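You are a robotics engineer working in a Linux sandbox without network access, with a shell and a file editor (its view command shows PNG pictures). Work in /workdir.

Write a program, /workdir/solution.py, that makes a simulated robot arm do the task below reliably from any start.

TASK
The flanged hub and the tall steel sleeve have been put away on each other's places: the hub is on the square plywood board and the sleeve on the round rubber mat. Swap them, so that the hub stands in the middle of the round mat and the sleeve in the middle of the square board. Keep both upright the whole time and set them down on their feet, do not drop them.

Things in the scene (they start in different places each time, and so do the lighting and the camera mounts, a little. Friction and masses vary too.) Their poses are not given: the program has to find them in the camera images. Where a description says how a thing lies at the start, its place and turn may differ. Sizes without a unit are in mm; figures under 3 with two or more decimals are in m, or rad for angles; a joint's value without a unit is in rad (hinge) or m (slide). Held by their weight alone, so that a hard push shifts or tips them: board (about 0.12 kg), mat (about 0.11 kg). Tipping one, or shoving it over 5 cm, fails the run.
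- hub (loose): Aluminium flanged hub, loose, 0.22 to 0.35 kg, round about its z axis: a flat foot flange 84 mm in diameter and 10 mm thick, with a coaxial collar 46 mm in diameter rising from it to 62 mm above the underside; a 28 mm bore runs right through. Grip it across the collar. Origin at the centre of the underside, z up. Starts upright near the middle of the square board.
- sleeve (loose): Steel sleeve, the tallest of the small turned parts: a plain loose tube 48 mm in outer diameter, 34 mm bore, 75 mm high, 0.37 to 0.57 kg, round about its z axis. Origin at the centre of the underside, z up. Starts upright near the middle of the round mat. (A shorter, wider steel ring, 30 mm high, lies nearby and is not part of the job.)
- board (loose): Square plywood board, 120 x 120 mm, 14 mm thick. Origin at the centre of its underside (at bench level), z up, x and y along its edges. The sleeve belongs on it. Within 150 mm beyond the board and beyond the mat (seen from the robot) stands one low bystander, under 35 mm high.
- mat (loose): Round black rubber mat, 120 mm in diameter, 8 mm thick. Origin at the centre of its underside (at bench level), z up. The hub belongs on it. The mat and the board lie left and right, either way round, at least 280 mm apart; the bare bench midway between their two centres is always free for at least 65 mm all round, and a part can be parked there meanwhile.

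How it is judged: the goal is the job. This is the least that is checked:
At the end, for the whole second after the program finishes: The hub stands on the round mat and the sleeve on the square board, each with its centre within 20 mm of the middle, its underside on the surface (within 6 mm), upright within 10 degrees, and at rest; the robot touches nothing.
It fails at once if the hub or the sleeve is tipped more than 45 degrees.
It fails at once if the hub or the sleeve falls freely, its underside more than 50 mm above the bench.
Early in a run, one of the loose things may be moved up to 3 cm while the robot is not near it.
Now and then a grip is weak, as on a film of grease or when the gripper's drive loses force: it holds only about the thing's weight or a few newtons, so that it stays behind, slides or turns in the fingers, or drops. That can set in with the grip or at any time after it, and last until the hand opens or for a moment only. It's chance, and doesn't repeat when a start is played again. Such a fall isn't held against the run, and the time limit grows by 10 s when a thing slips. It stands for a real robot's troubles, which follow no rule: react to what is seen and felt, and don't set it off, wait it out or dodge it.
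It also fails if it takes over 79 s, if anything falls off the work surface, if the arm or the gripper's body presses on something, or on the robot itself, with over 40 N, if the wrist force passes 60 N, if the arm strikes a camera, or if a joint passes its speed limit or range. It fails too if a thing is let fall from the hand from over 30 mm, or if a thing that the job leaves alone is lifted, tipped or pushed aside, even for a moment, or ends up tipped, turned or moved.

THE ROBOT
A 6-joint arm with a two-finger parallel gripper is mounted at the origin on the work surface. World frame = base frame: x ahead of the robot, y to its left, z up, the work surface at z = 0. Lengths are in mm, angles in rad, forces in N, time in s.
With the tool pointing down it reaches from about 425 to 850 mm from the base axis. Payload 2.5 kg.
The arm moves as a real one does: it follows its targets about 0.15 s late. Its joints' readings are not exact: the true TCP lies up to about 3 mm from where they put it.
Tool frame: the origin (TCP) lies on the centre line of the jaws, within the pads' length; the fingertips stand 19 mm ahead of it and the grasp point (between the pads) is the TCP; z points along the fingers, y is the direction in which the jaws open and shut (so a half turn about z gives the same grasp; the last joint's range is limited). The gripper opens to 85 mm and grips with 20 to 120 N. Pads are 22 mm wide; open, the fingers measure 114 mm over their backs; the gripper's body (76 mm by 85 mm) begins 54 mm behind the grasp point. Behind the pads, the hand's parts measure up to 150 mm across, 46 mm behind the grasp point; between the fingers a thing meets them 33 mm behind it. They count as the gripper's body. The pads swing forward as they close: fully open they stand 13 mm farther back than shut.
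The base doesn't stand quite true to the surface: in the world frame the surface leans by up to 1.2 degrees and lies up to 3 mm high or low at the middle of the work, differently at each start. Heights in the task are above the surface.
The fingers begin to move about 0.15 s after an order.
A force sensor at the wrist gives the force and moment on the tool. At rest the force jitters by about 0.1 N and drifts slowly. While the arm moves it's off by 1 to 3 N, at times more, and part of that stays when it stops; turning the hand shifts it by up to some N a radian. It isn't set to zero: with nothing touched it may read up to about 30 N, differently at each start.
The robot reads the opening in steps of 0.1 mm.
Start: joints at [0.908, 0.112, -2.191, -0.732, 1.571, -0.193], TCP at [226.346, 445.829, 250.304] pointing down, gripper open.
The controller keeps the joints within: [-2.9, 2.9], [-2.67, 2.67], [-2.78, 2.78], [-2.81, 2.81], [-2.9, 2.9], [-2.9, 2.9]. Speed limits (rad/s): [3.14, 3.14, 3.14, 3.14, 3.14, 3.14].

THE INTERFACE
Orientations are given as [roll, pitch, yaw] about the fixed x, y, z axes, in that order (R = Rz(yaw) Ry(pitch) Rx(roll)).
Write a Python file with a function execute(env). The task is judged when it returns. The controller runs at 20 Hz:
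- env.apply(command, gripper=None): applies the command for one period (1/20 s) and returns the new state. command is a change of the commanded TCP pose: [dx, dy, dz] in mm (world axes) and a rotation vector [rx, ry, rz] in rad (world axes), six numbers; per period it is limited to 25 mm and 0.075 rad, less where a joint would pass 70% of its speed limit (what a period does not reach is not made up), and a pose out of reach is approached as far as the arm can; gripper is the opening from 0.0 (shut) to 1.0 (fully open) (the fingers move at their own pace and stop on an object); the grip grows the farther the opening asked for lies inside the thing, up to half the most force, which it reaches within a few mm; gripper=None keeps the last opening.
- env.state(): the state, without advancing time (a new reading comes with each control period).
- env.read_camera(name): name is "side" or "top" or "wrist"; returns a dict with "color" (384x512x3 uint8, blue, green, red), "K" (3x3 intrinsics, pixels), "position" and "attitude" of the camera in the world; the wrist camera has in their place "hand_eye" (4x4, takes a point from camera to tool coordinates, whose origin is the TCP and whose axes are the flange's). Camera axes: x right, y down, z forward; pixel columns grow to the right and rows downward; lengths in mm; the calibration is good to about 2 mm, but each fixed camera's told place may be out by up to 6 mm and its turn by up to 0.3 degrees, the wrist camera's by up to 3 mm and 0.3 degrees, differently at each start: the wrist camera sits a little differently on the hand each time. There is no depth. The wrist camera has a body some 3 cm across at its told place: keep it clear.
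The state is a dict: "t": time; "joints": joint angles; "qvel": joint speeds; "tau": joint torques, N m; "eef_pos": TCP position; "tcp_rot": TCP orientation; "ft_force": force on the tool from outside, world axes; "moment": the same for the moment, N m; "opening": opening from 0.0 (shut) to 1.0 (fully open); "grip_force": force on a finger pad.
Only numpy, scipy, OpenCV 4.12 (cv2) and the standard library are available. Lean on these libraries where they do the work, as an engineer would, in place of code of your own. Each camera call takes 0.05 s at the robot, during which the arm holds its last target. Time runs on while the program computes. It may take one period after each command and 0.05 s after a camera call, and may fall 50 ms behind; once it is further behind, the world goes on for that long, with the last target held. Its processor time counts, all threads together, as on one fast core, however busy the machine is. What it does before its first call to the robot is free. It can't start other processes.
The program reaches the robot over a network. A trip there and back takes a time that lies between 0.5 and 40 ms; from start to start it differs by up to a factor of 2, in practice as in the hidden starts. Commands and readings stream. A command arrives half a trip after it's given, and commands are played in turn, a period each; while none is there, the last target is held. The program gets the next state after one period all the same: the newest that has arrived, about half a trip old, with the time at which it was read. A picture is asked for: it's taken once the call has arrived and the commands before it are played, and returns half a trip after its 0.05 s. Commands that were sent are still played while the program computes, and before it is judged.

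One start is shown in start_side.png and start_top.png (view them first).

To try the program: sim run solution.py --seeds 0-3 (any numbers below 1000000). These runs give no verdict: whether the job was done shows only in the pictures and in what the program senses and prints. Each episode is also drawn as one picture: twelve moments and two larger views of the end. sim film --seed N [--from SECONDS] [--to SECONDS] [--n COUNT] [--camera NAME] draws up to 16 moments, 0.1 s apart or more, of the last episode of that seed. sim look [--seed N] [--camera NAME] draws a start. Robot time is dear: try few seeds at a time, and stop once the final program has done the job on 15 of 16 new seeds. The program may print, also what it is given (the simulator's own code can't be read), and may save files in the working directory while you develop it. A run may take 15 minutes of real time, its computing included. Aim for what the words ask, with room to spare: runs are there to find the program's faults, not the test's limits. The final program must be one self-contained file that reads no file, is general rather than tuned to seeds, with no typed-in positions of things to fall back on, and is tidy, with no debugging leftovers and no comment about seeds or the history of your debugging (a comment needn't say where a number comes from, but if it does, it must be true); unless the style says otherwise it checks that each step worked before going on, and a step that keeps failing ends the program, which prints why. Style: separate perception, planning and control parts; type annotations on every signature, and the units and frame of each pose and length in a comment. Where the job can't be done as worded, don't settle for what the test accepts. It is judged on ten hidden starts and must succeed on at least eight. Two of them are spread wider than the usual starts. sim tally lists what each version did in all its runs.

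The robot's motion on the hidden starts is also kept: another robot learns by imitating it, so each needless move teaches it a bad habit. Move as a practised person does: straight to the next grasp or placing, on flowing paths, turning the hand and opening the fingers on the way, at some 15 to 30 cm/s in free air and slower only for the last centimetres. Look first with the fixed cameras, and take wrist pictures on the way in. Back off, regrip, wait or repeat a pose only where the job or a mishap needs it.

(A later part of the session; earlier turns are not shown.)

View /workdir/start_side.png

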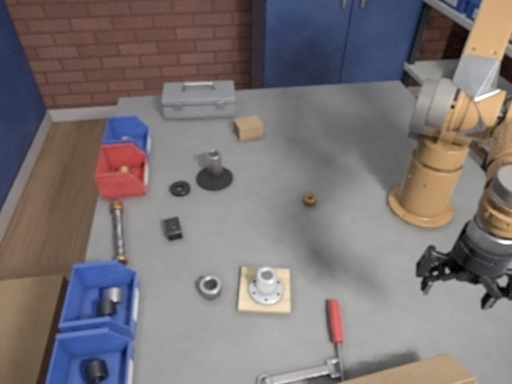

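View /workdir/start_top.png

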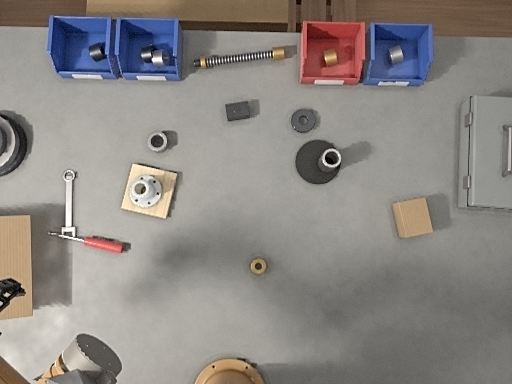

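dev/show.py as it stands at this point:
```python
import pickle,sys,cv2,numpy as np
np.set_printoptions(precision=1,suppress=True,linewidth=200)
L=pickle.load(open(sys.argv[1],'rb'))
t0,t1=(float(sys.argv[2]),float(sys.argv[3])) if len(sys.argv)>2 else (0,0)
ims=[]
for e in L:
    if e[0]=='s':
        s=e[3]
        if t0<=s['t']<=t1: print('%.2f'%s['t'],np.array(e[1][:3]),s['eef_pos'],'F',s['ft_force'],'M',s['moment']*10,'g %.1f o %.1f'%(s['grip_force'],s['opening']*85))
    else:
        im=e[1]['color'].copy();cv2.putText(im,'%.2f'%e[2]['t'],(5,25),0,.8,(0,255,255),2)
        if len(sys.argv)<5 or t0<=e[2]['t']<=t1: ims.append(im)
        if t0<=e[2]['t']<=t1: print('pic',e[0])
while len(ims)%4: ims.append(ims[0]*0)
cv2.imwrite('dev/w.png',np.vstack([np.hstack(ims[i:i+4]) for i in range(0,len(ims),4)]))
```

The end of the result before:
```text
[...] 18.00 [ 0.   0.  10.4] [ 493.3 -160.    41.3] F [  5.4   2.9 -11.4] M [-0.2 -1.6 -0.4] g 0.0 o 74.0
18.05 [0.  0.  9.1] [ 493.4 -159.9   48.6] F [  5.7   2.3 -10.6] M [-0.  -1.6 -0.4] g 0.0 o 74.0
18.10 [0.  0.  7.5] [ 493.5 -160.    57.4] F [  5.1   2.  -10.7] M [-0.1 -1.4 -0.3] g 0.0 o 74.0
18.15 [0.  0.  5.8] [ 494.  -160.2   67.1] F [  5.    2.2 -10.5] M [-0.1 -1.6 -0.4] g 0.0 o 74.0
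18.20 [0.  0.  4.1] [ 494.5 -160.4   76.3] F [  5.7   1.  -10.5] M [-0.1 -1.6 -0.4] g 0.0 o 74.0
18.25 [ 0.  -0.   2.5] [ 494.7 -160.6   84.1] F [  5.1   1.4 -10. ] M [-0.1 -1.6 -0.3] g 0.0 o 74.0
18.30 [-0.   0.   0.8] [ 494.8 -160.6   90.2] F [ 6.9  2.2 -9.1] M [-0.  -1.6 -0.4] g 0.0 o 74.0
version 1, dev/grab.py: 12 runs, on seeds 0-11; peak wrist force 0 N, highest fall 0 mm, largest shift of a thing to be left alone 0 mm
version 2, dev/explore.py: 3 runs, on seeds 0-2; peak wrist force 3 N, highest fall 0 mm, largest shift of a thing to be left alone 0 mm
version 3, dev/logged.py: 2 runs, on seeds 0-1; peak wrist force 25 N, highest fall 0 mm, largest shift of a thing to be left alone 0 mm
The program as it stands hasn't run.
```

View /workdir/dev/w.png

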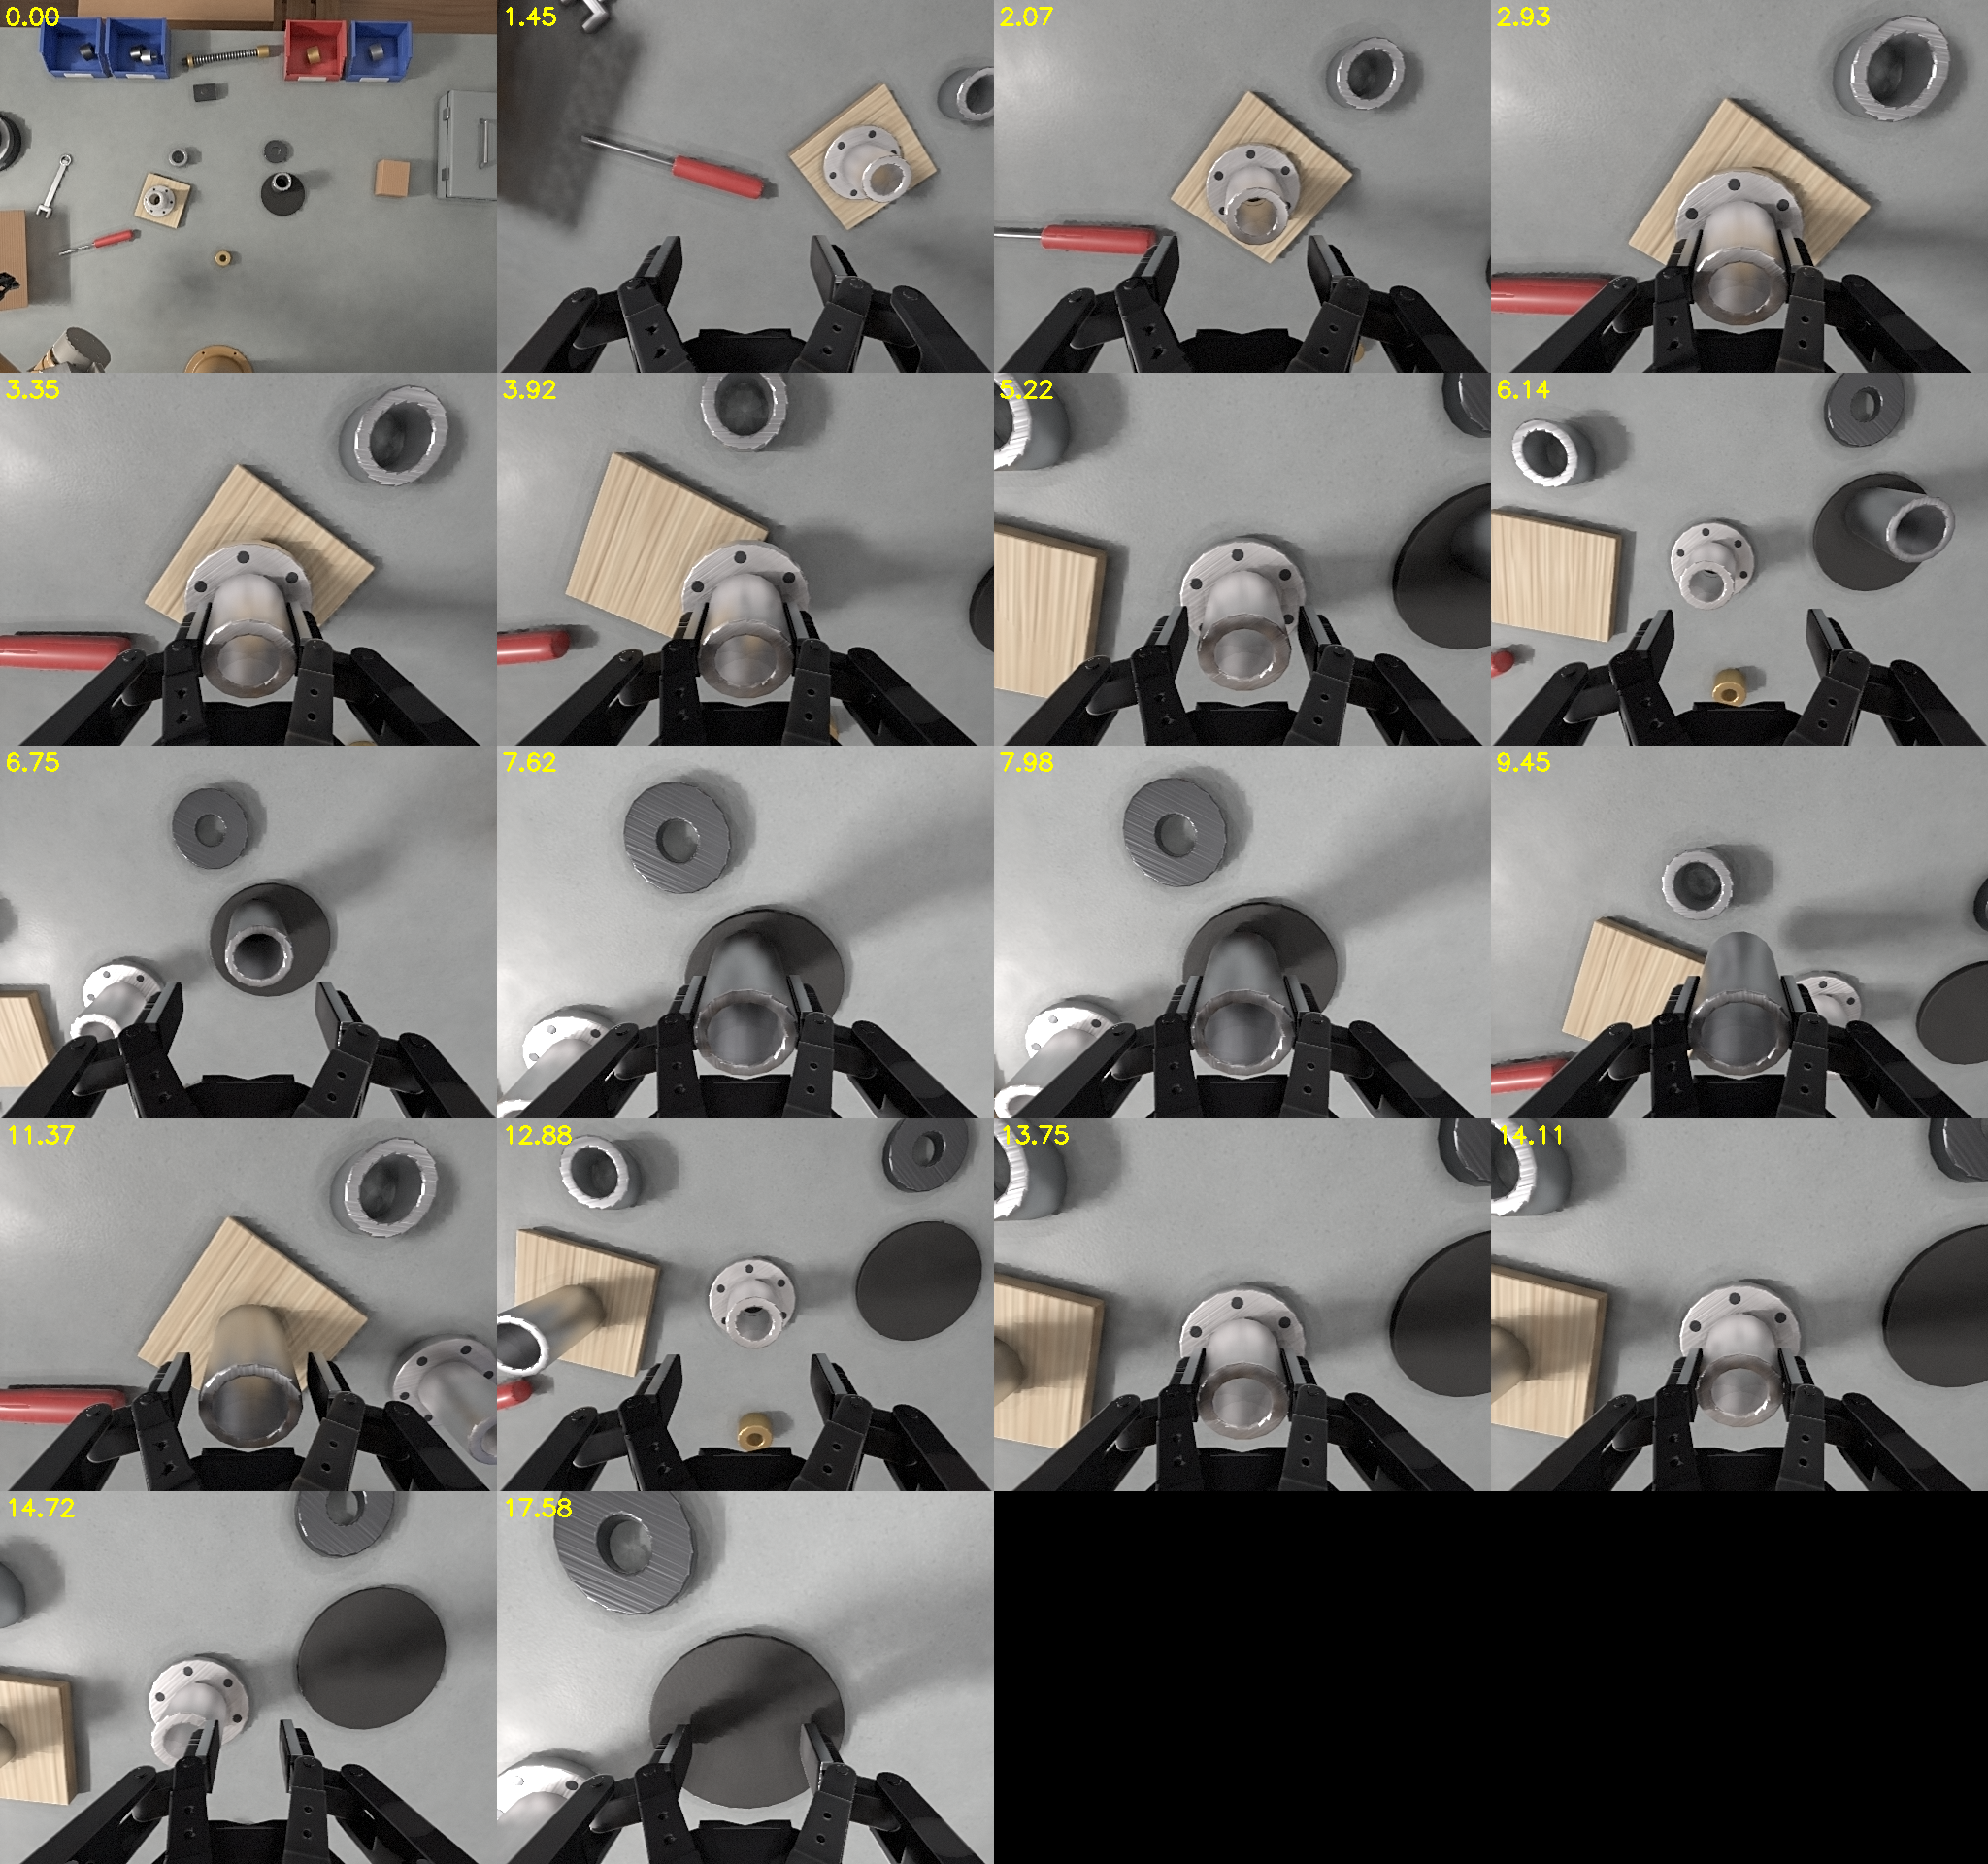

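```bash
cd /workdir; python3 dev/show.py dev/logs/1799221401_6414.pkl 2.6 5.6;  python3 dev/show.py dev/logs/1799221393_6416.pkl 8.3 12.9
```

View /workdir/dev/w.png

```text
2.63 [0. 0. 0.] [466.6 166.6  58. ] F [  5.4   4.6 -10.8] M [ 0.5 -1.9 -0.5] g 0.0 o 74.0
2.68 [0. 0. 0.] [466.6 166.6  56.8] F [  5.3   4.6 -10.7] M [ 0.6 -1.9 -0.5] g 0.0 o 74.0
2.73 [0. 0. 0.] [467.  166.7  56.8] F [  5.6   4.8 -10.7] M [ 0.6 -1.9 -0.5] g 0.0 o 70.6
2.78 [0. 0. 0.] [467.2 166.7  57. ] F [  5.8   4.6 -10.5] M [ 0.5 -1.9 -0.6] g 0.0 o 63.6
2.83 [0. 0. 0.] [467.4 166.9  57.2] F [  5.5   4.8 -10. ] M [ 0.6 -1.9 -0.5] g 0.0 o 56.4
2.88 [0. 0. 0.] [467.4 167.1  57.3] F [  5.4   4.5 -10. ] M [ 0.6 -1.9 -0.5] g 0.0 o 48.9
2.93 [0. 0. 0.] [468.  167.8  58.1] F [ 6.   6.8 -9.3] M [ 3.  -1.9 -0.5] g 62.7 o 43.9
pic wrist
3.05 [-0.  -0.   0.9] [468.  167.5  57.9] F [ 6.1  3.5 -6.3] M [-0.2 -1.8 -0.5] g 63.4 o 43.9
3.10 [0.  0.  2.6] [468.  167.5  57.9] F [ 5.5  3.8 -4.4] M [ 1.6  0.3 -0.2] g 63.6 o 43.9
3.15 [0.  0.  4.4] [467.9 167.5  57.9] F [ 7.7  3.9 -6.3] M [ 0.9 -4.7 -0.9] g 63.6 o 43.9
3.20 [-0.   0.   6.2] [466.9 167.4  57.9] F [  6.9   4.3 -10.7] M [ 2.1 -4.5 -0.8] g 63.0 o 43.9
3.25 [ 0.  -0.   5.9] [464.5 167.2  58.5] F [  5.    4.5 -15.1] M [ 0.8 -1.3 -0.6] g 62.6 o 43.9
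3.30 [ 0.1 -1.   4.3] [463.5 167.   62. ] F [  4.7   4.1 -15.4] M [ 0.4 -0.9 -0.6] g 62.6 o 43.9
3.35 [ 0.2 -2.6  3.3] [464.3 167.3  67.9] F [  5.2   3.8 -13.3] M [ 0.8 -2.1 -0.6] g 62.6 o 43.9
pic wrist
3.47 [ 0.3 -4.5  2.6] [465.5 166.3  79.7] F [  5.1   4.6 -12.4] M [ 0.6 -1.6 -0.5] g 62.7 o 43.9
3.52 [ 0.4 -6.8  1.7] [465.8 165.3  82.2] F [  6.2   5.7 -13.2] M [ 1.4 -2.6 -0.5] g 62.7 o 43.9
3.57 [ 0.5 -8.7  0.7] [465.5 163.2  83.6] F [  5.1   5.4 -13.9] M [ 2.1 -1.6 -0.6] g 62.7 o 43.9
3.62 [  0.6 -10.5   0. ] [465.6 158.7  85.2] F [  4.8   5.8 -14.5] M [ 1.8 -1.6 -0.6] g 62.7 o 43.9
3.67 [  0.7 -11.1   0. ] [466.4 152.2  86.9] F [  5.2   5.8 -13. ] M [ 2.  -2.1 -0.5] g 62.7 o 43.9
3.72 [  0.7 -11.1   0. ] [466.9 143.6  87.5] F [  5.3   5.  -12.9] M [ 1.5 -2.1 -0.5] g 62.7 o 43.9
3.77 [  0.7 -11.1  -0. ] [467.1 133.6  87.4] F [  5.6   4.5 -13.2] M [ 1.  -1.7 -0.5] g 62.7 o 43.9
3.82 [  0.7 -11.1   0. ] [467.7 123.   87.5] F [  6.9   4.8 -13.6] M [ 0.9 -2.  -0.6] g 62.7 o 43.9
3.87 [  0.7 -11.1  -0. ] [468.4 112.1  87.6] F [  6.6   4.9 -13.7] M [ 0.8 -2.  -0.5] g 62.7 o 43.9
3.92 [  0.7 -11.1   0. ] [469.1 100.9  87.5] F [  6.2   4.4 -14.5] M [ 0.6 -1.9 -0.5] g 62.7 o 43.9
pic wrist
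4.03 [  0.7 -11.1  -0. ] [470.5  77.3  87.5] F [  5.3   2.6 -13.2] M [-2.  -2.1 -0.5] g 62.7 o 43.9
4.08 [  0.7 -11.1   0. ] [470.9  70.4  87.6] F [  6.5   3.2 -12.8] M [-0.1 -2.2 -0.5] g 62.7 o 43.9
4.12 [  0.6 -10.3   0. ] [471.1  64.   87.6] F [  5.5   5.1 -13.7] M [ 2.7 -1.6 -0.5] g 62.7 o 43.9
4.17 [ 0.5 -8.5 -0.4] [471.7  54.6  87.6] F [  5.9   2.6 -13.3] M [ 0.2 -2.  -0.5] g 62.7 o 43.9
4.22 [ 0.4 -6.9 -1.8] [472.3  45.   87.6] F [  6.1   2.9 -12.9] M [ 0.5 -1.9 -0.5] g 62.7 o 43.9
4.28 [ 0.3 -5.6 -3.2] [473.   35.5  87.7] F [  6.2   2.9 -12.9] M [-0.3 -1.6 -0.5] g 62.7 o 43.9
4.33 [ 0.3 -4.6 -4.7] [474.2  27.   87.9] F [  5.5   3.2 -12.3] M [-0.3 -1.9 -0.4] g 62.7 o 43.9
4.38 [ 0.2 -3.6 -6.4] [475.   19.8  86.7] F [  5.4   3.1 -12.2] M [-1.9 -2.2 -0.4] g 62.5 o 43.9
4.42 [ 0.1 -2.5 -7.9] [474.9  14.1  83.3] F [  4.7   2.7 -12.6] M [-0.8 -1.3 -0.4] g 45.7 o 44.1
4.47 [ 0.1 -1.1 -6.8] [475.2   9.4  78.6] F [  6.2   3.8 -12.7] M [-0.3 -1.6 -0.5] g 26.2 o 44.3
4.53 [ 0.  -0.4 -5.1] [475.6   5.7  72.5] F [  7.5   3.5 -14.9] M [-0.7 -3.5 -0.5] g 67.3 o 43.9
4.58 [ 0.  -0.1 -3.3] [475.1   3.2  65.2] F [  6.    3.1 -14.4] M [-0.3 -1.6 -0.5] g 66.9 o 43.9
4.62 [ 0.  -0.  -1.6] [474.7   1.8  58.5] F [  6.8   2.7 -14.1] M [ 0.  -1.9 -0.4] g 66.9 o 43.9
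4.67 [ 0.   0.  -0.7] [474.3   1.1  53.1] F [  5.9   2.4 -14.5] M [ 0.1 -1.8 -0.5] g 66.9 o 43.9
4.72 [ 0.   0.  -0.7] [474.1   0.9  49.4] F [  6.    3.4 -14.3] M [ 0.2 -1.7 -0.4] g 66.9 o 43.9
4.78 [ 0.   0.  -0.7] [474.3   0.8  47.6] F [  5.5   3.1 -14. ] M [ 0.3 -1.6 -0.5] g 66.9 o 43.9
4.83 [ 0.   0.  -0.7] [475.    0.7  46.9] F [  6.1   3.6 -13.8] M [ 0.4 -1.9 -0.4] g 66.8 o 43.9
4.88 [ 0.   0.  -0.7] [475.6   0.6  46.6] F [  6.1   3.2 -13.3] M [ 0.3 -2.  -0.4] g 66.8 o 43.9
4.92 [ 0.   0.  -0.7] [476.    0.6  46.1] F [ 4.4  3.  -9.4] M [ 1.3  1.1 -0.1] g 67.5 o 43.9
4.97 [0.  0.  2.6] [476.7   0.6  46.1] F [ 4.9  3.2 -7.7] M [ 2.1  0.6 -0. ] g 67.6 o 43.9
5.03 [0. 0. 0.] [477.2   0.6  46.1] F [ 4.3  3.5 -3.6] M [4.1 2.5 0.3] g 68.1 o 43.9
5.08 [0. 0. 0.] [477.2   0.6  46.1] F [ 6.1  3.4 -8.1] M [ 2.3 -2.  -0.5] g 67.7 o 43.9
5.12 [0. 0. 0.] [476.9   0.5  46. ] F [  5.2   3.3 -10.2] M [ 0.  -1.6 -0.4] g 0.0 o 47.3
5.17 [0. 0. 0.] [476.9   0.6  46.1] F [  5.9   3.1 -10.1] M [ 0.4 -1.9 -0.5] g 0.0 o 54.5
5.22 [0. 0. 0.] [476.9   0.6  46.3] F [ 6.   3.3 -9.9] M [ 0.2 -1.6 -0.4] g 0.0 o 61.7
pic wrist
5.34 [-0. -0.  1.] [476.6   0.6  46.3] F [  6.    3.5 -10. ] M [ 0.2 -1.8 -0.4] g 0.0 o 74.0
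5.39 [0.  0.  2.7] [476.4   0.6  46.2] F [  5.9   3.6 -10.3] M [ 0.1 -1.8 -0.4] g 0.0 o 74.0
5.44 [-0.  -0.   4.6] [476.1   0.7  46.4] F [  5.9   3.5 -10.3] M [ 0.2 -1.8 -0.5] g 0.0 o 74.0
5.49 [0.  0.  6.4] [475.7   0.8  47.5] F [  5.9   3.2 -10.4] M [ 0.2 -1.8 -0.4] g 0.0 o 75.8
5.54 [0.  0.  8.2] [475.4   0.8  50.1] F [  6.    3.6 -10.5] M [ 0.2 -1.9 -0.5] g 0.0 o 75.9
5.59 [ 0.   0.  10.1] [475.3   0.8  54.6] F [  5.3   4.  -10.6] M [ 0.2 -1.8 -0.4] g 0.0 o 75.9
8.33 [0. 0. 0.] [ 565.5 -145.3   51. ] F [-2.6 -5.7 -3.2] M [-0.1  0.5 -1. ] g 0.0 o 74.0
8.38 [0. 0. 0.] [ 566.  -145.3   50.3] F [-2.4 -5.7 -2.5] M [-0.1  0.5 -1. ] g 0.0 o 74.0
8.43 [0. 0. 0.] [ 566.6 -145.4   50.5] F [-2.1 -5.5 -2.6] M [-0.1  0.4 -1. ] g 0.0 o 69.4
8.48 [0. 0. 0.] [ 567.  -145.4   50.7] F [-2.1 -5.5 -2.7] M [-0.2  0.4 -0.9] g 0.0 o 62.4
8.53 [0. 0. 0.] [ 567.1 -145.4   50.8] F [-2.3 -5.6 -2.4] M [-0.2  0.5 -1. ] g 0.0 o 55.0
8.58 [0. 0. 0.] [ 567.  -145.8   50.9] F [-3.6 -7.4 -0.1] M [-5.9  3.2 -0.9] g 1.6 o 47.6
8.63 [0. 0. 0.] [ 567.6 -146.    51.5] F [-1.9 -6.4 -4.7] M [-1.1  0.3 -1. ] g 62.2 o 44.1
pic wrist
8.74 [-0.   0.   1.3] [ 567.6 -145.8   51.3] F [-2.9 -5.2  1.2] M [-0.6  3.  -1.2] g 63.0 o 44.1
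8.79 [0.  0.  2.4] [ 567.6 -145.8   51.3] F [-2.8 -5.2  1.9] M [-1.1  2.9 -1.2] g 63.0 o 44.1
8.84 [-0.   0.   4.7] [ 567.6 -145.8   51.3] F [-1.1 -6.1  0.5] M [-2.4 -0.4 -0.9] g 62.8 o 44.1
8.89 [0.  0.  6.4] [ 566.7 -145.4   51.4] F [-1.8 -6.6 -5. ] M [-1.4 -1.  -0.9] g 62.4 o 44.1
8.94 [-0.   0.1  5.9] [ 565.1 -144.5   52.4] F [-3.2 -5.4 -7.9] M [-0.  1. -1.] g 62.2 o 44.1
8.99 [-0.5  1.3  4.3] [ 564.6 -144.1   56.6] F [-3.1 -5.5 -7.5] M [ 0.4  1.3 -1. ] g 62.2 o 44.1
pic wrist
9.11 [-1.1  3.   3.3] [ 567.4 -144.7   72.2] F [-2.1 -6.  -3.6] M [-0.2  0.2 -1. ] g 62.3 o 44.1
9.16 [-1.8  5.1  2.5] [ 567.6 -144.3   75.3] F [-1.2 -6.1 -4. ] M [-0.6 -0.7 -0.9] g 62.3 o 44.1
9.21 [-2.6  7.2  1.4] [ 565.8 -142.7   76.5] F [-1.9 -6.9 -5.2] M [-1.3  0.6 -1. ] g 62.3 o 44.1
9.26 [-3.3  9.1  0.3] [ 564.  -139.1   78.1] F [-1.7 -6.6 -5.5] M [-1.2  0.6 -1. ] g 62.3 o 44.1
9.31 [-3.8 10.6  0. ] [ 562.  -133.5   79.9] F [-1.4 -6.7 -5.3] M [-1.3  0.2 -1. ] g 62.3 o 44.1
9.36 [-3.9 10.8  0. ] [ 559.3 -126.1   81. ] F [-2.2 -7.6 -5. ] M [-1.2  0.2 -1. ] g 62.3 o 44.1
9.41 [-3.9 10.8  0. ] [ 556.1 -116.9   81.6] F [-2.3 -5.7 -6.3] M [-0.7  0.3 -1. ] g 62.2 o 44.1
9.46 [-3.9 10.8 -0. ] [ 552.5 -106.7   81.7] F [-2.6 -5.1 -6.1] M [-0.4  0.4 -1. ] g 62.2 o 44.1
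9.51 [-3.9 10.8  0. ] [548.6 -96.2  81.6] F [-2.5 -6.1 -6. ] M [-0.3  0.5 -1.1] g 62.2 o 44.1
9.56 [-3.9 10.8  0. ] [544.8 -85.4  81.7] F [-1.6 -4.9 -5. ] M [-0.2  0.5 -1. ] g 62.2 o 44.1
9.61 [-3.9 10.8  0. ] [540.9 -74.7  81.7] F [-2.7 -5.5 -5.4] M [-0.3  0.5 -1. ] g 62.2 o 44.1
9.66 [-3.9 10.8 -0. ] [537.1 -63.9  81.8] F [-1.9 -6.8 -5.6] M [-0.3  0.5 -1. ] g 62.2 o 44.1
9.71 [-3.9 10.8  0. ] [533.2 -53.1  81.9] F [-1.6 -5.7 -4.4] M [-0.2  0.6 -1. ] g 62.2 o 44.1
9.76 [-3.6 10.9  0. ] [529.3 -42.3  82. ] F [-1.4 -6.2 -4.5] M [-0.3  0.6 -1. ] g 62.1 o 44.1
9.81 [-3.3 11.   0. ] [525.5 -31.6  82. ] F [-0.8 -7.  -3.8] M [-0.2  0.6 -1.1] g 62.1 o 44.1
9.86 [-3.  11.1  0. ] [521.8 -20.7  82. ] F [-1.2 -6.6 -4.7] M [-0.2  0.7 -1. ] g 62.1 o 44.1
9.91 [-2.6 11.2  0. ] [518.3  -9.8  82.1] F [-1.9 -6.  -5.9] M [-0.2  0.8 -1.1] g 64.9 o 43.9
9.96 [-2.3 11.3 -0. ] [515.    1.1  82.1] F [-2.6 -5.9 -5.9] M [-0.3  0.7 -1.1] g 64.9 o 43.9
10.01 [-1.9 11.3  0. ] [512.1  12.2  82.1] F [-1.5 -5.9 -5.1] M [-0.3  0.7 -1.1] g 48.3 o 44.0
10.06 [-1.5 11.4  0. ] [509.5  23.4  82.2] F [-0.7 -5.7 -4.6] M [-0.3  0.7 -1. ] g 40.0 o 44.1
10.11 [-1.  11.4  0. ] [507.3  34.6  82.2] F [-1.2 -6.1 -4.7] M [-0.3  0.8 -1.1] g 38.7 o 44.1
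10.16 [-0.6 11.5 -0. ] [505.4  45.9  82.2] F [-2.3 -6.2 -4.3] M [-0.3  0.8 -1. ] g 38.5 o 44.1
10.21 [-0.1 11.5  0. ] [504.   57.2  82.2] F [-1.3 -6.7 -3.8] M [-0.4  0.8 -1. ] g 38.4 o 44.1
10.26 [ 0.4 11.5  0. ] [502.8  68.6  82.3] F [-0.6 -7.  -3.9] M [-0.3  0.8 -1.1] g 38.5 o 44.1
10.31 [ 0.9 11.5  0. ] [502.2  80.1  82.7] F [-0.1 -7.5 -5.4] M [-0.1  1.1 -1.1] g 38.4 o 44.1
10.36 [ 1.3 11.4  0. ] [502.5  91.5  83.4] F [-0.5 -6.7 -4.3] M [-0.3  0.9 -1. ] g 38.4 o 44.1
10.41 [ 1.7 11.4  0. ] [503.1 102.9  83.7] F [-1.2 -6.8 -5.6] M [-0.3  0.7 -1.1] g 38.4 o 44.1
10.46 [ 2.1 11.3  0. ] [503.8 114.4  83.7] F [-1.1 -6.5 -4.7] M [-0.3  0.9 -1. ] g 38.4 o 44.1
10.51 [ 2.5 11.2 -0. ] [505.  125.8  83.7] F [-0.3 -7.8 -6. ] M [-0.3  0.9 -1. ] g 38.4 o 44.1
10.56 [ 2.9 11.1  0. ] [506.7 137.1  83.6] F [-1.6 -7.5 -6.7] M [-0.3  0.9 -1. ] g 38.4 o 44.1
10.61 [ 3.3 11.  -0. ] [508.7 148.3  83.5] F [-0.3 -6.5 -6. ] M [-0.3  0.9 -1.1] g 38.4 o 44.1
10.66 [ 3.7 10.9  0. ] [511.2 159.5  83.5] F [-2.  -6.9 -5.4] M [-0.3  0.8 -1.1] g 38.4 o 44.1
10.71 [ 4.1 10.7  0. ] [514.  170.5  83.4] F [-1.5 -6.9 -4.1] M [-0.4  0.8 -1.1] g 38.4 o 44.1
10.76 [ 4.5 10.6 -0. ] [517.3 181.5  83.3] F [-1.9 -5.3 -6.4] M [-0.3  0.8 -1.1] g 38.4 o 44.1
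10.81 [ 4.7 10.5  0. ] [520.9 192.4  83.2] F [-2.2 -5.2 -5.8] M [-0.3  0.8 -1. ] g 38.4 o 44.1
10.86 [ 4.7 10.5  0. ] [524.9 203.   83.1] F [-2.1 -5.6 -4.8] M [-0.3  0.8 -1.1] g 38.4 o 44.1
10.91 [ 4.7 10.5  0. ] [529.3 213.6  83. ] F [-0.5 -5.6 -4.4] M [-0.3  0.8 -1.1] g 38.4 o 44.1
10.96 [ 4.7 10.5 -0. ] [533.8 224.1  83. ] F [-1.  -6.  -3.2] M [-0.4  0.6 -1. ] g 38.4 o 44.1
11.01 [ 4.7 10.5  0. ] [538.4 234.5  82.8] F [-1.5 -6.7 -5.5] M [-0.4  0.5 -1. ] g 38.4 o 44.1
pic wrist
11.12 [ 4.7 10.5  0. ] [548.3 257.8  82.9] F [ 0.4 -3.4 -5.7] M [ 2.3 -0.6 -1. ] g 38.5 o 44.1
11.18 [ 4.7 10.5  0. ] [550.7 263.3  82.9] F [-1.8 -6.8 -4.5] M [-0.7  1.1 -1. ] g 38.4 o 44.1
11.22 [4.5 9.9 0. ] [553.5 268.9  82.1] F [-0.9 -7.2 -5.5] M [-2.3  0.8 -1. ] g 38.4 o 44.1
11.28 [ 3.7  8.2 -0.6] [557.1 277.5  81.8] F [-0.7 -5.8 -5.6] M [-1.   0.9 -1.1] g 38.4 o 44.1
11.32 [ 3.   6.5 -2.1] [561.4 287.1  82. ] F [-1.1 -4.4 -5.4] M [ 0.   0.5 -1. ] g 38.4 o 44.1
11.38 [ 2.3  5.1 -3.5] [565.8 296.1  82.1] F [ 0.1 -5.4 -4.2] M [ 0.   0.2 -1. ] g 38.4 o 44.1
11.43 [ 1.8  4.  -5. ] [569.5 304.   81.3] F [-0.1 -5.6 -5.7] M [ 0.3  0.1 -1.1] g 38.4 o 44.1
11.47 [ 1.3  2.9 -6.7] [572.5 310.7  79.2] F [ 0.1 -5.8 -5.4] M [ 0.3  0.2 -1. ] g 38.4 o 44.1
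11.53 [ 0.7  1.6 -7. ] [574.8 315.9  75.6] F [-0.2 -6.7 -5. ] M [ 0.2  0.3 -1.1] g 38.4 o 44.1
11.57 [ 0.3  0.6 -5.3] [576.4 319.9  70.2] F [-0.4 -5.5 -4.3] M [ 0.4 -0.  -1. ] g 38.4 o 44.1
11.62 [ 0.1  0.1 -3.5] [576.9 322.4  63.3] F [-0.5 -6.  -5.2] M [ 0.3  0.1 -1. ] g 38.4 o 44.1
11.68 [ 0.   0.  -1.7] [576.8 323.7  56.3] F [-1.  -6.6 -6.6] M [-0.   0.5 -1. ] g 38.4 o 44.1
11.72 [ 0.   0.  -0.7] [576.7 324.3  50.8] F [-1.  -6.8 -6.3] M [-0.1  0.6 -1. ] g 38.4 o 44.1
11.78 [ 0.   0.  -0.7] [577.2 324.5  47.4] F [-0.6 -6.  -6.5] M [-0.3  0.7 -1. ] g 38.4 o 44.1
11.82 [ 0.   0.  -0.7] [578.1 324.7  46.1] F [-0.4 -6.2 -5.9] M [-0.5  0.5 -1. ] g 38.4 o 44.1
11.88 [ 0.   0.  -0.7] [579.1 325.1  45.9] F [-0.8 -6.3 -5. ] M [-0.5  0.3 -1. ] g 38.4 o 44.1
11.93 [ 0.   0.  -0.7] [579.8 325.5  45.9] F [-0.3 -6.1 -4.8] M [-0.2  0.4 -1. ] g 38.4 o 44.1
11.97 [ 0.   0.  -0.7] [580.2 325.5  45.5] F [-0.3 -6.7 -5. ] M [-0.3  0.4 -1. ] g 38.4 o 44.1
12.03 [ 0.   0.  -0.7] [580.6 325.6  45.2] F [-1.7 -7.6 -1.5] M [-1.3  4.2 -0.5] g 37.9 o 44.1
12.07 [0.  0.  3.2] [581.  325.8  45.1] F [-2.1 -7.7  0. ] M [-2.   4.7 -0.5] g 38.0 o 44.1
12.12 [0. 0. 0.] [581.2 325.9  44.7] F [-0.9 -7.   0.3] M [ 0.2  2.8 -0.8] g 38.1 o 44.1
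12.18 [0. 0. 0.] [581.1 325.8  44.7] F [-0.5 -6.3 -2.3] M [ 0.6  0.7 -1. ] g 37.7 o 44.1
12.22 [0. 0. 0.] [580.9 325.8  44.6] F [-0.8 -5.9 -2.3] M [-0.2  0.7 -1. ] g 0.0 o 48.9
12.28 [0. 0. 0.] [581.  325.6  44.8] F [-0.4 -6.1 -2.6] M [-0.4  0.4 -1. ] g 0.0 o 56.1
12.32 [0. 0. 0.] [581.1 325.5  45.1] F [-0.3 -6.3 -2.4] M [-0.4  0.4 -1.1] g 0.0 o 63.3
pic wrist
12.43 [0. 0. 1.] [581.1 325.4  45.3] F [-0.5 -6.4 -2.4] M [-0.4  0.4 -1. ] g 0.0 o 74.0
12.48 [0.  0.  2.6] [581.  325.3  45.4] F [-0.6 -6.2 -2.4] M [-0.4  0.3 -1. ] g 0.0 o 74.0
12.53 [-0.  -0.   4.5] [580.7 325.   45.5] F [-0.6 -6.3 -2.7] M [-0.4  0.4 -1. ] g 0.0 o 74.0
12.58 [0.  0.  6.3] [580.2 324.8  46.5] F [-0.3 -5.9 -3.3] M [-0.4  0.5 -1. ] g 0.0 o 75.8
12.63 [-0.   0.   8.1] [579.9 324.7  49.2] F [-0.6 -6.2 -3. ] M [-0.5  0.5 -1. ] g 0.0 o 75.9
12.68 [0.  0.  9.9] [579.9 324.6  54. ] F [-0.8 -6.3 -2.9] M [-0.5  0.5 -1. ] g 0.0 o 75.9
12.73 [ 0.  -0.  10.9] [580.  324.7  60.7] F [-0.8 -7.  -2.6] M [-0.5  0.5 -1. ] g 0.0 o 75.9
12.78 [ 0.  -1.   9.3] [580.3 324.8  69.3] F [-0.8 -6.8 -2.7] M [-0.5  0.5 -1. ] g 0.0 o 75.9
12.83 [ 0.1 -2.4  7.6] [580.6 324.9  79.2] F [-0.2 -6.  -2.7] M [-0.4  0.5 -1. ] g 0.0 o 75.9
12.88 [ 0.2 -3.8  6.2] [581.2 324.8  89.7] F [ 0.1 -6.  -2.1] M [-0.2  0.5 -1. ] g 0.0 o 75.9
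```

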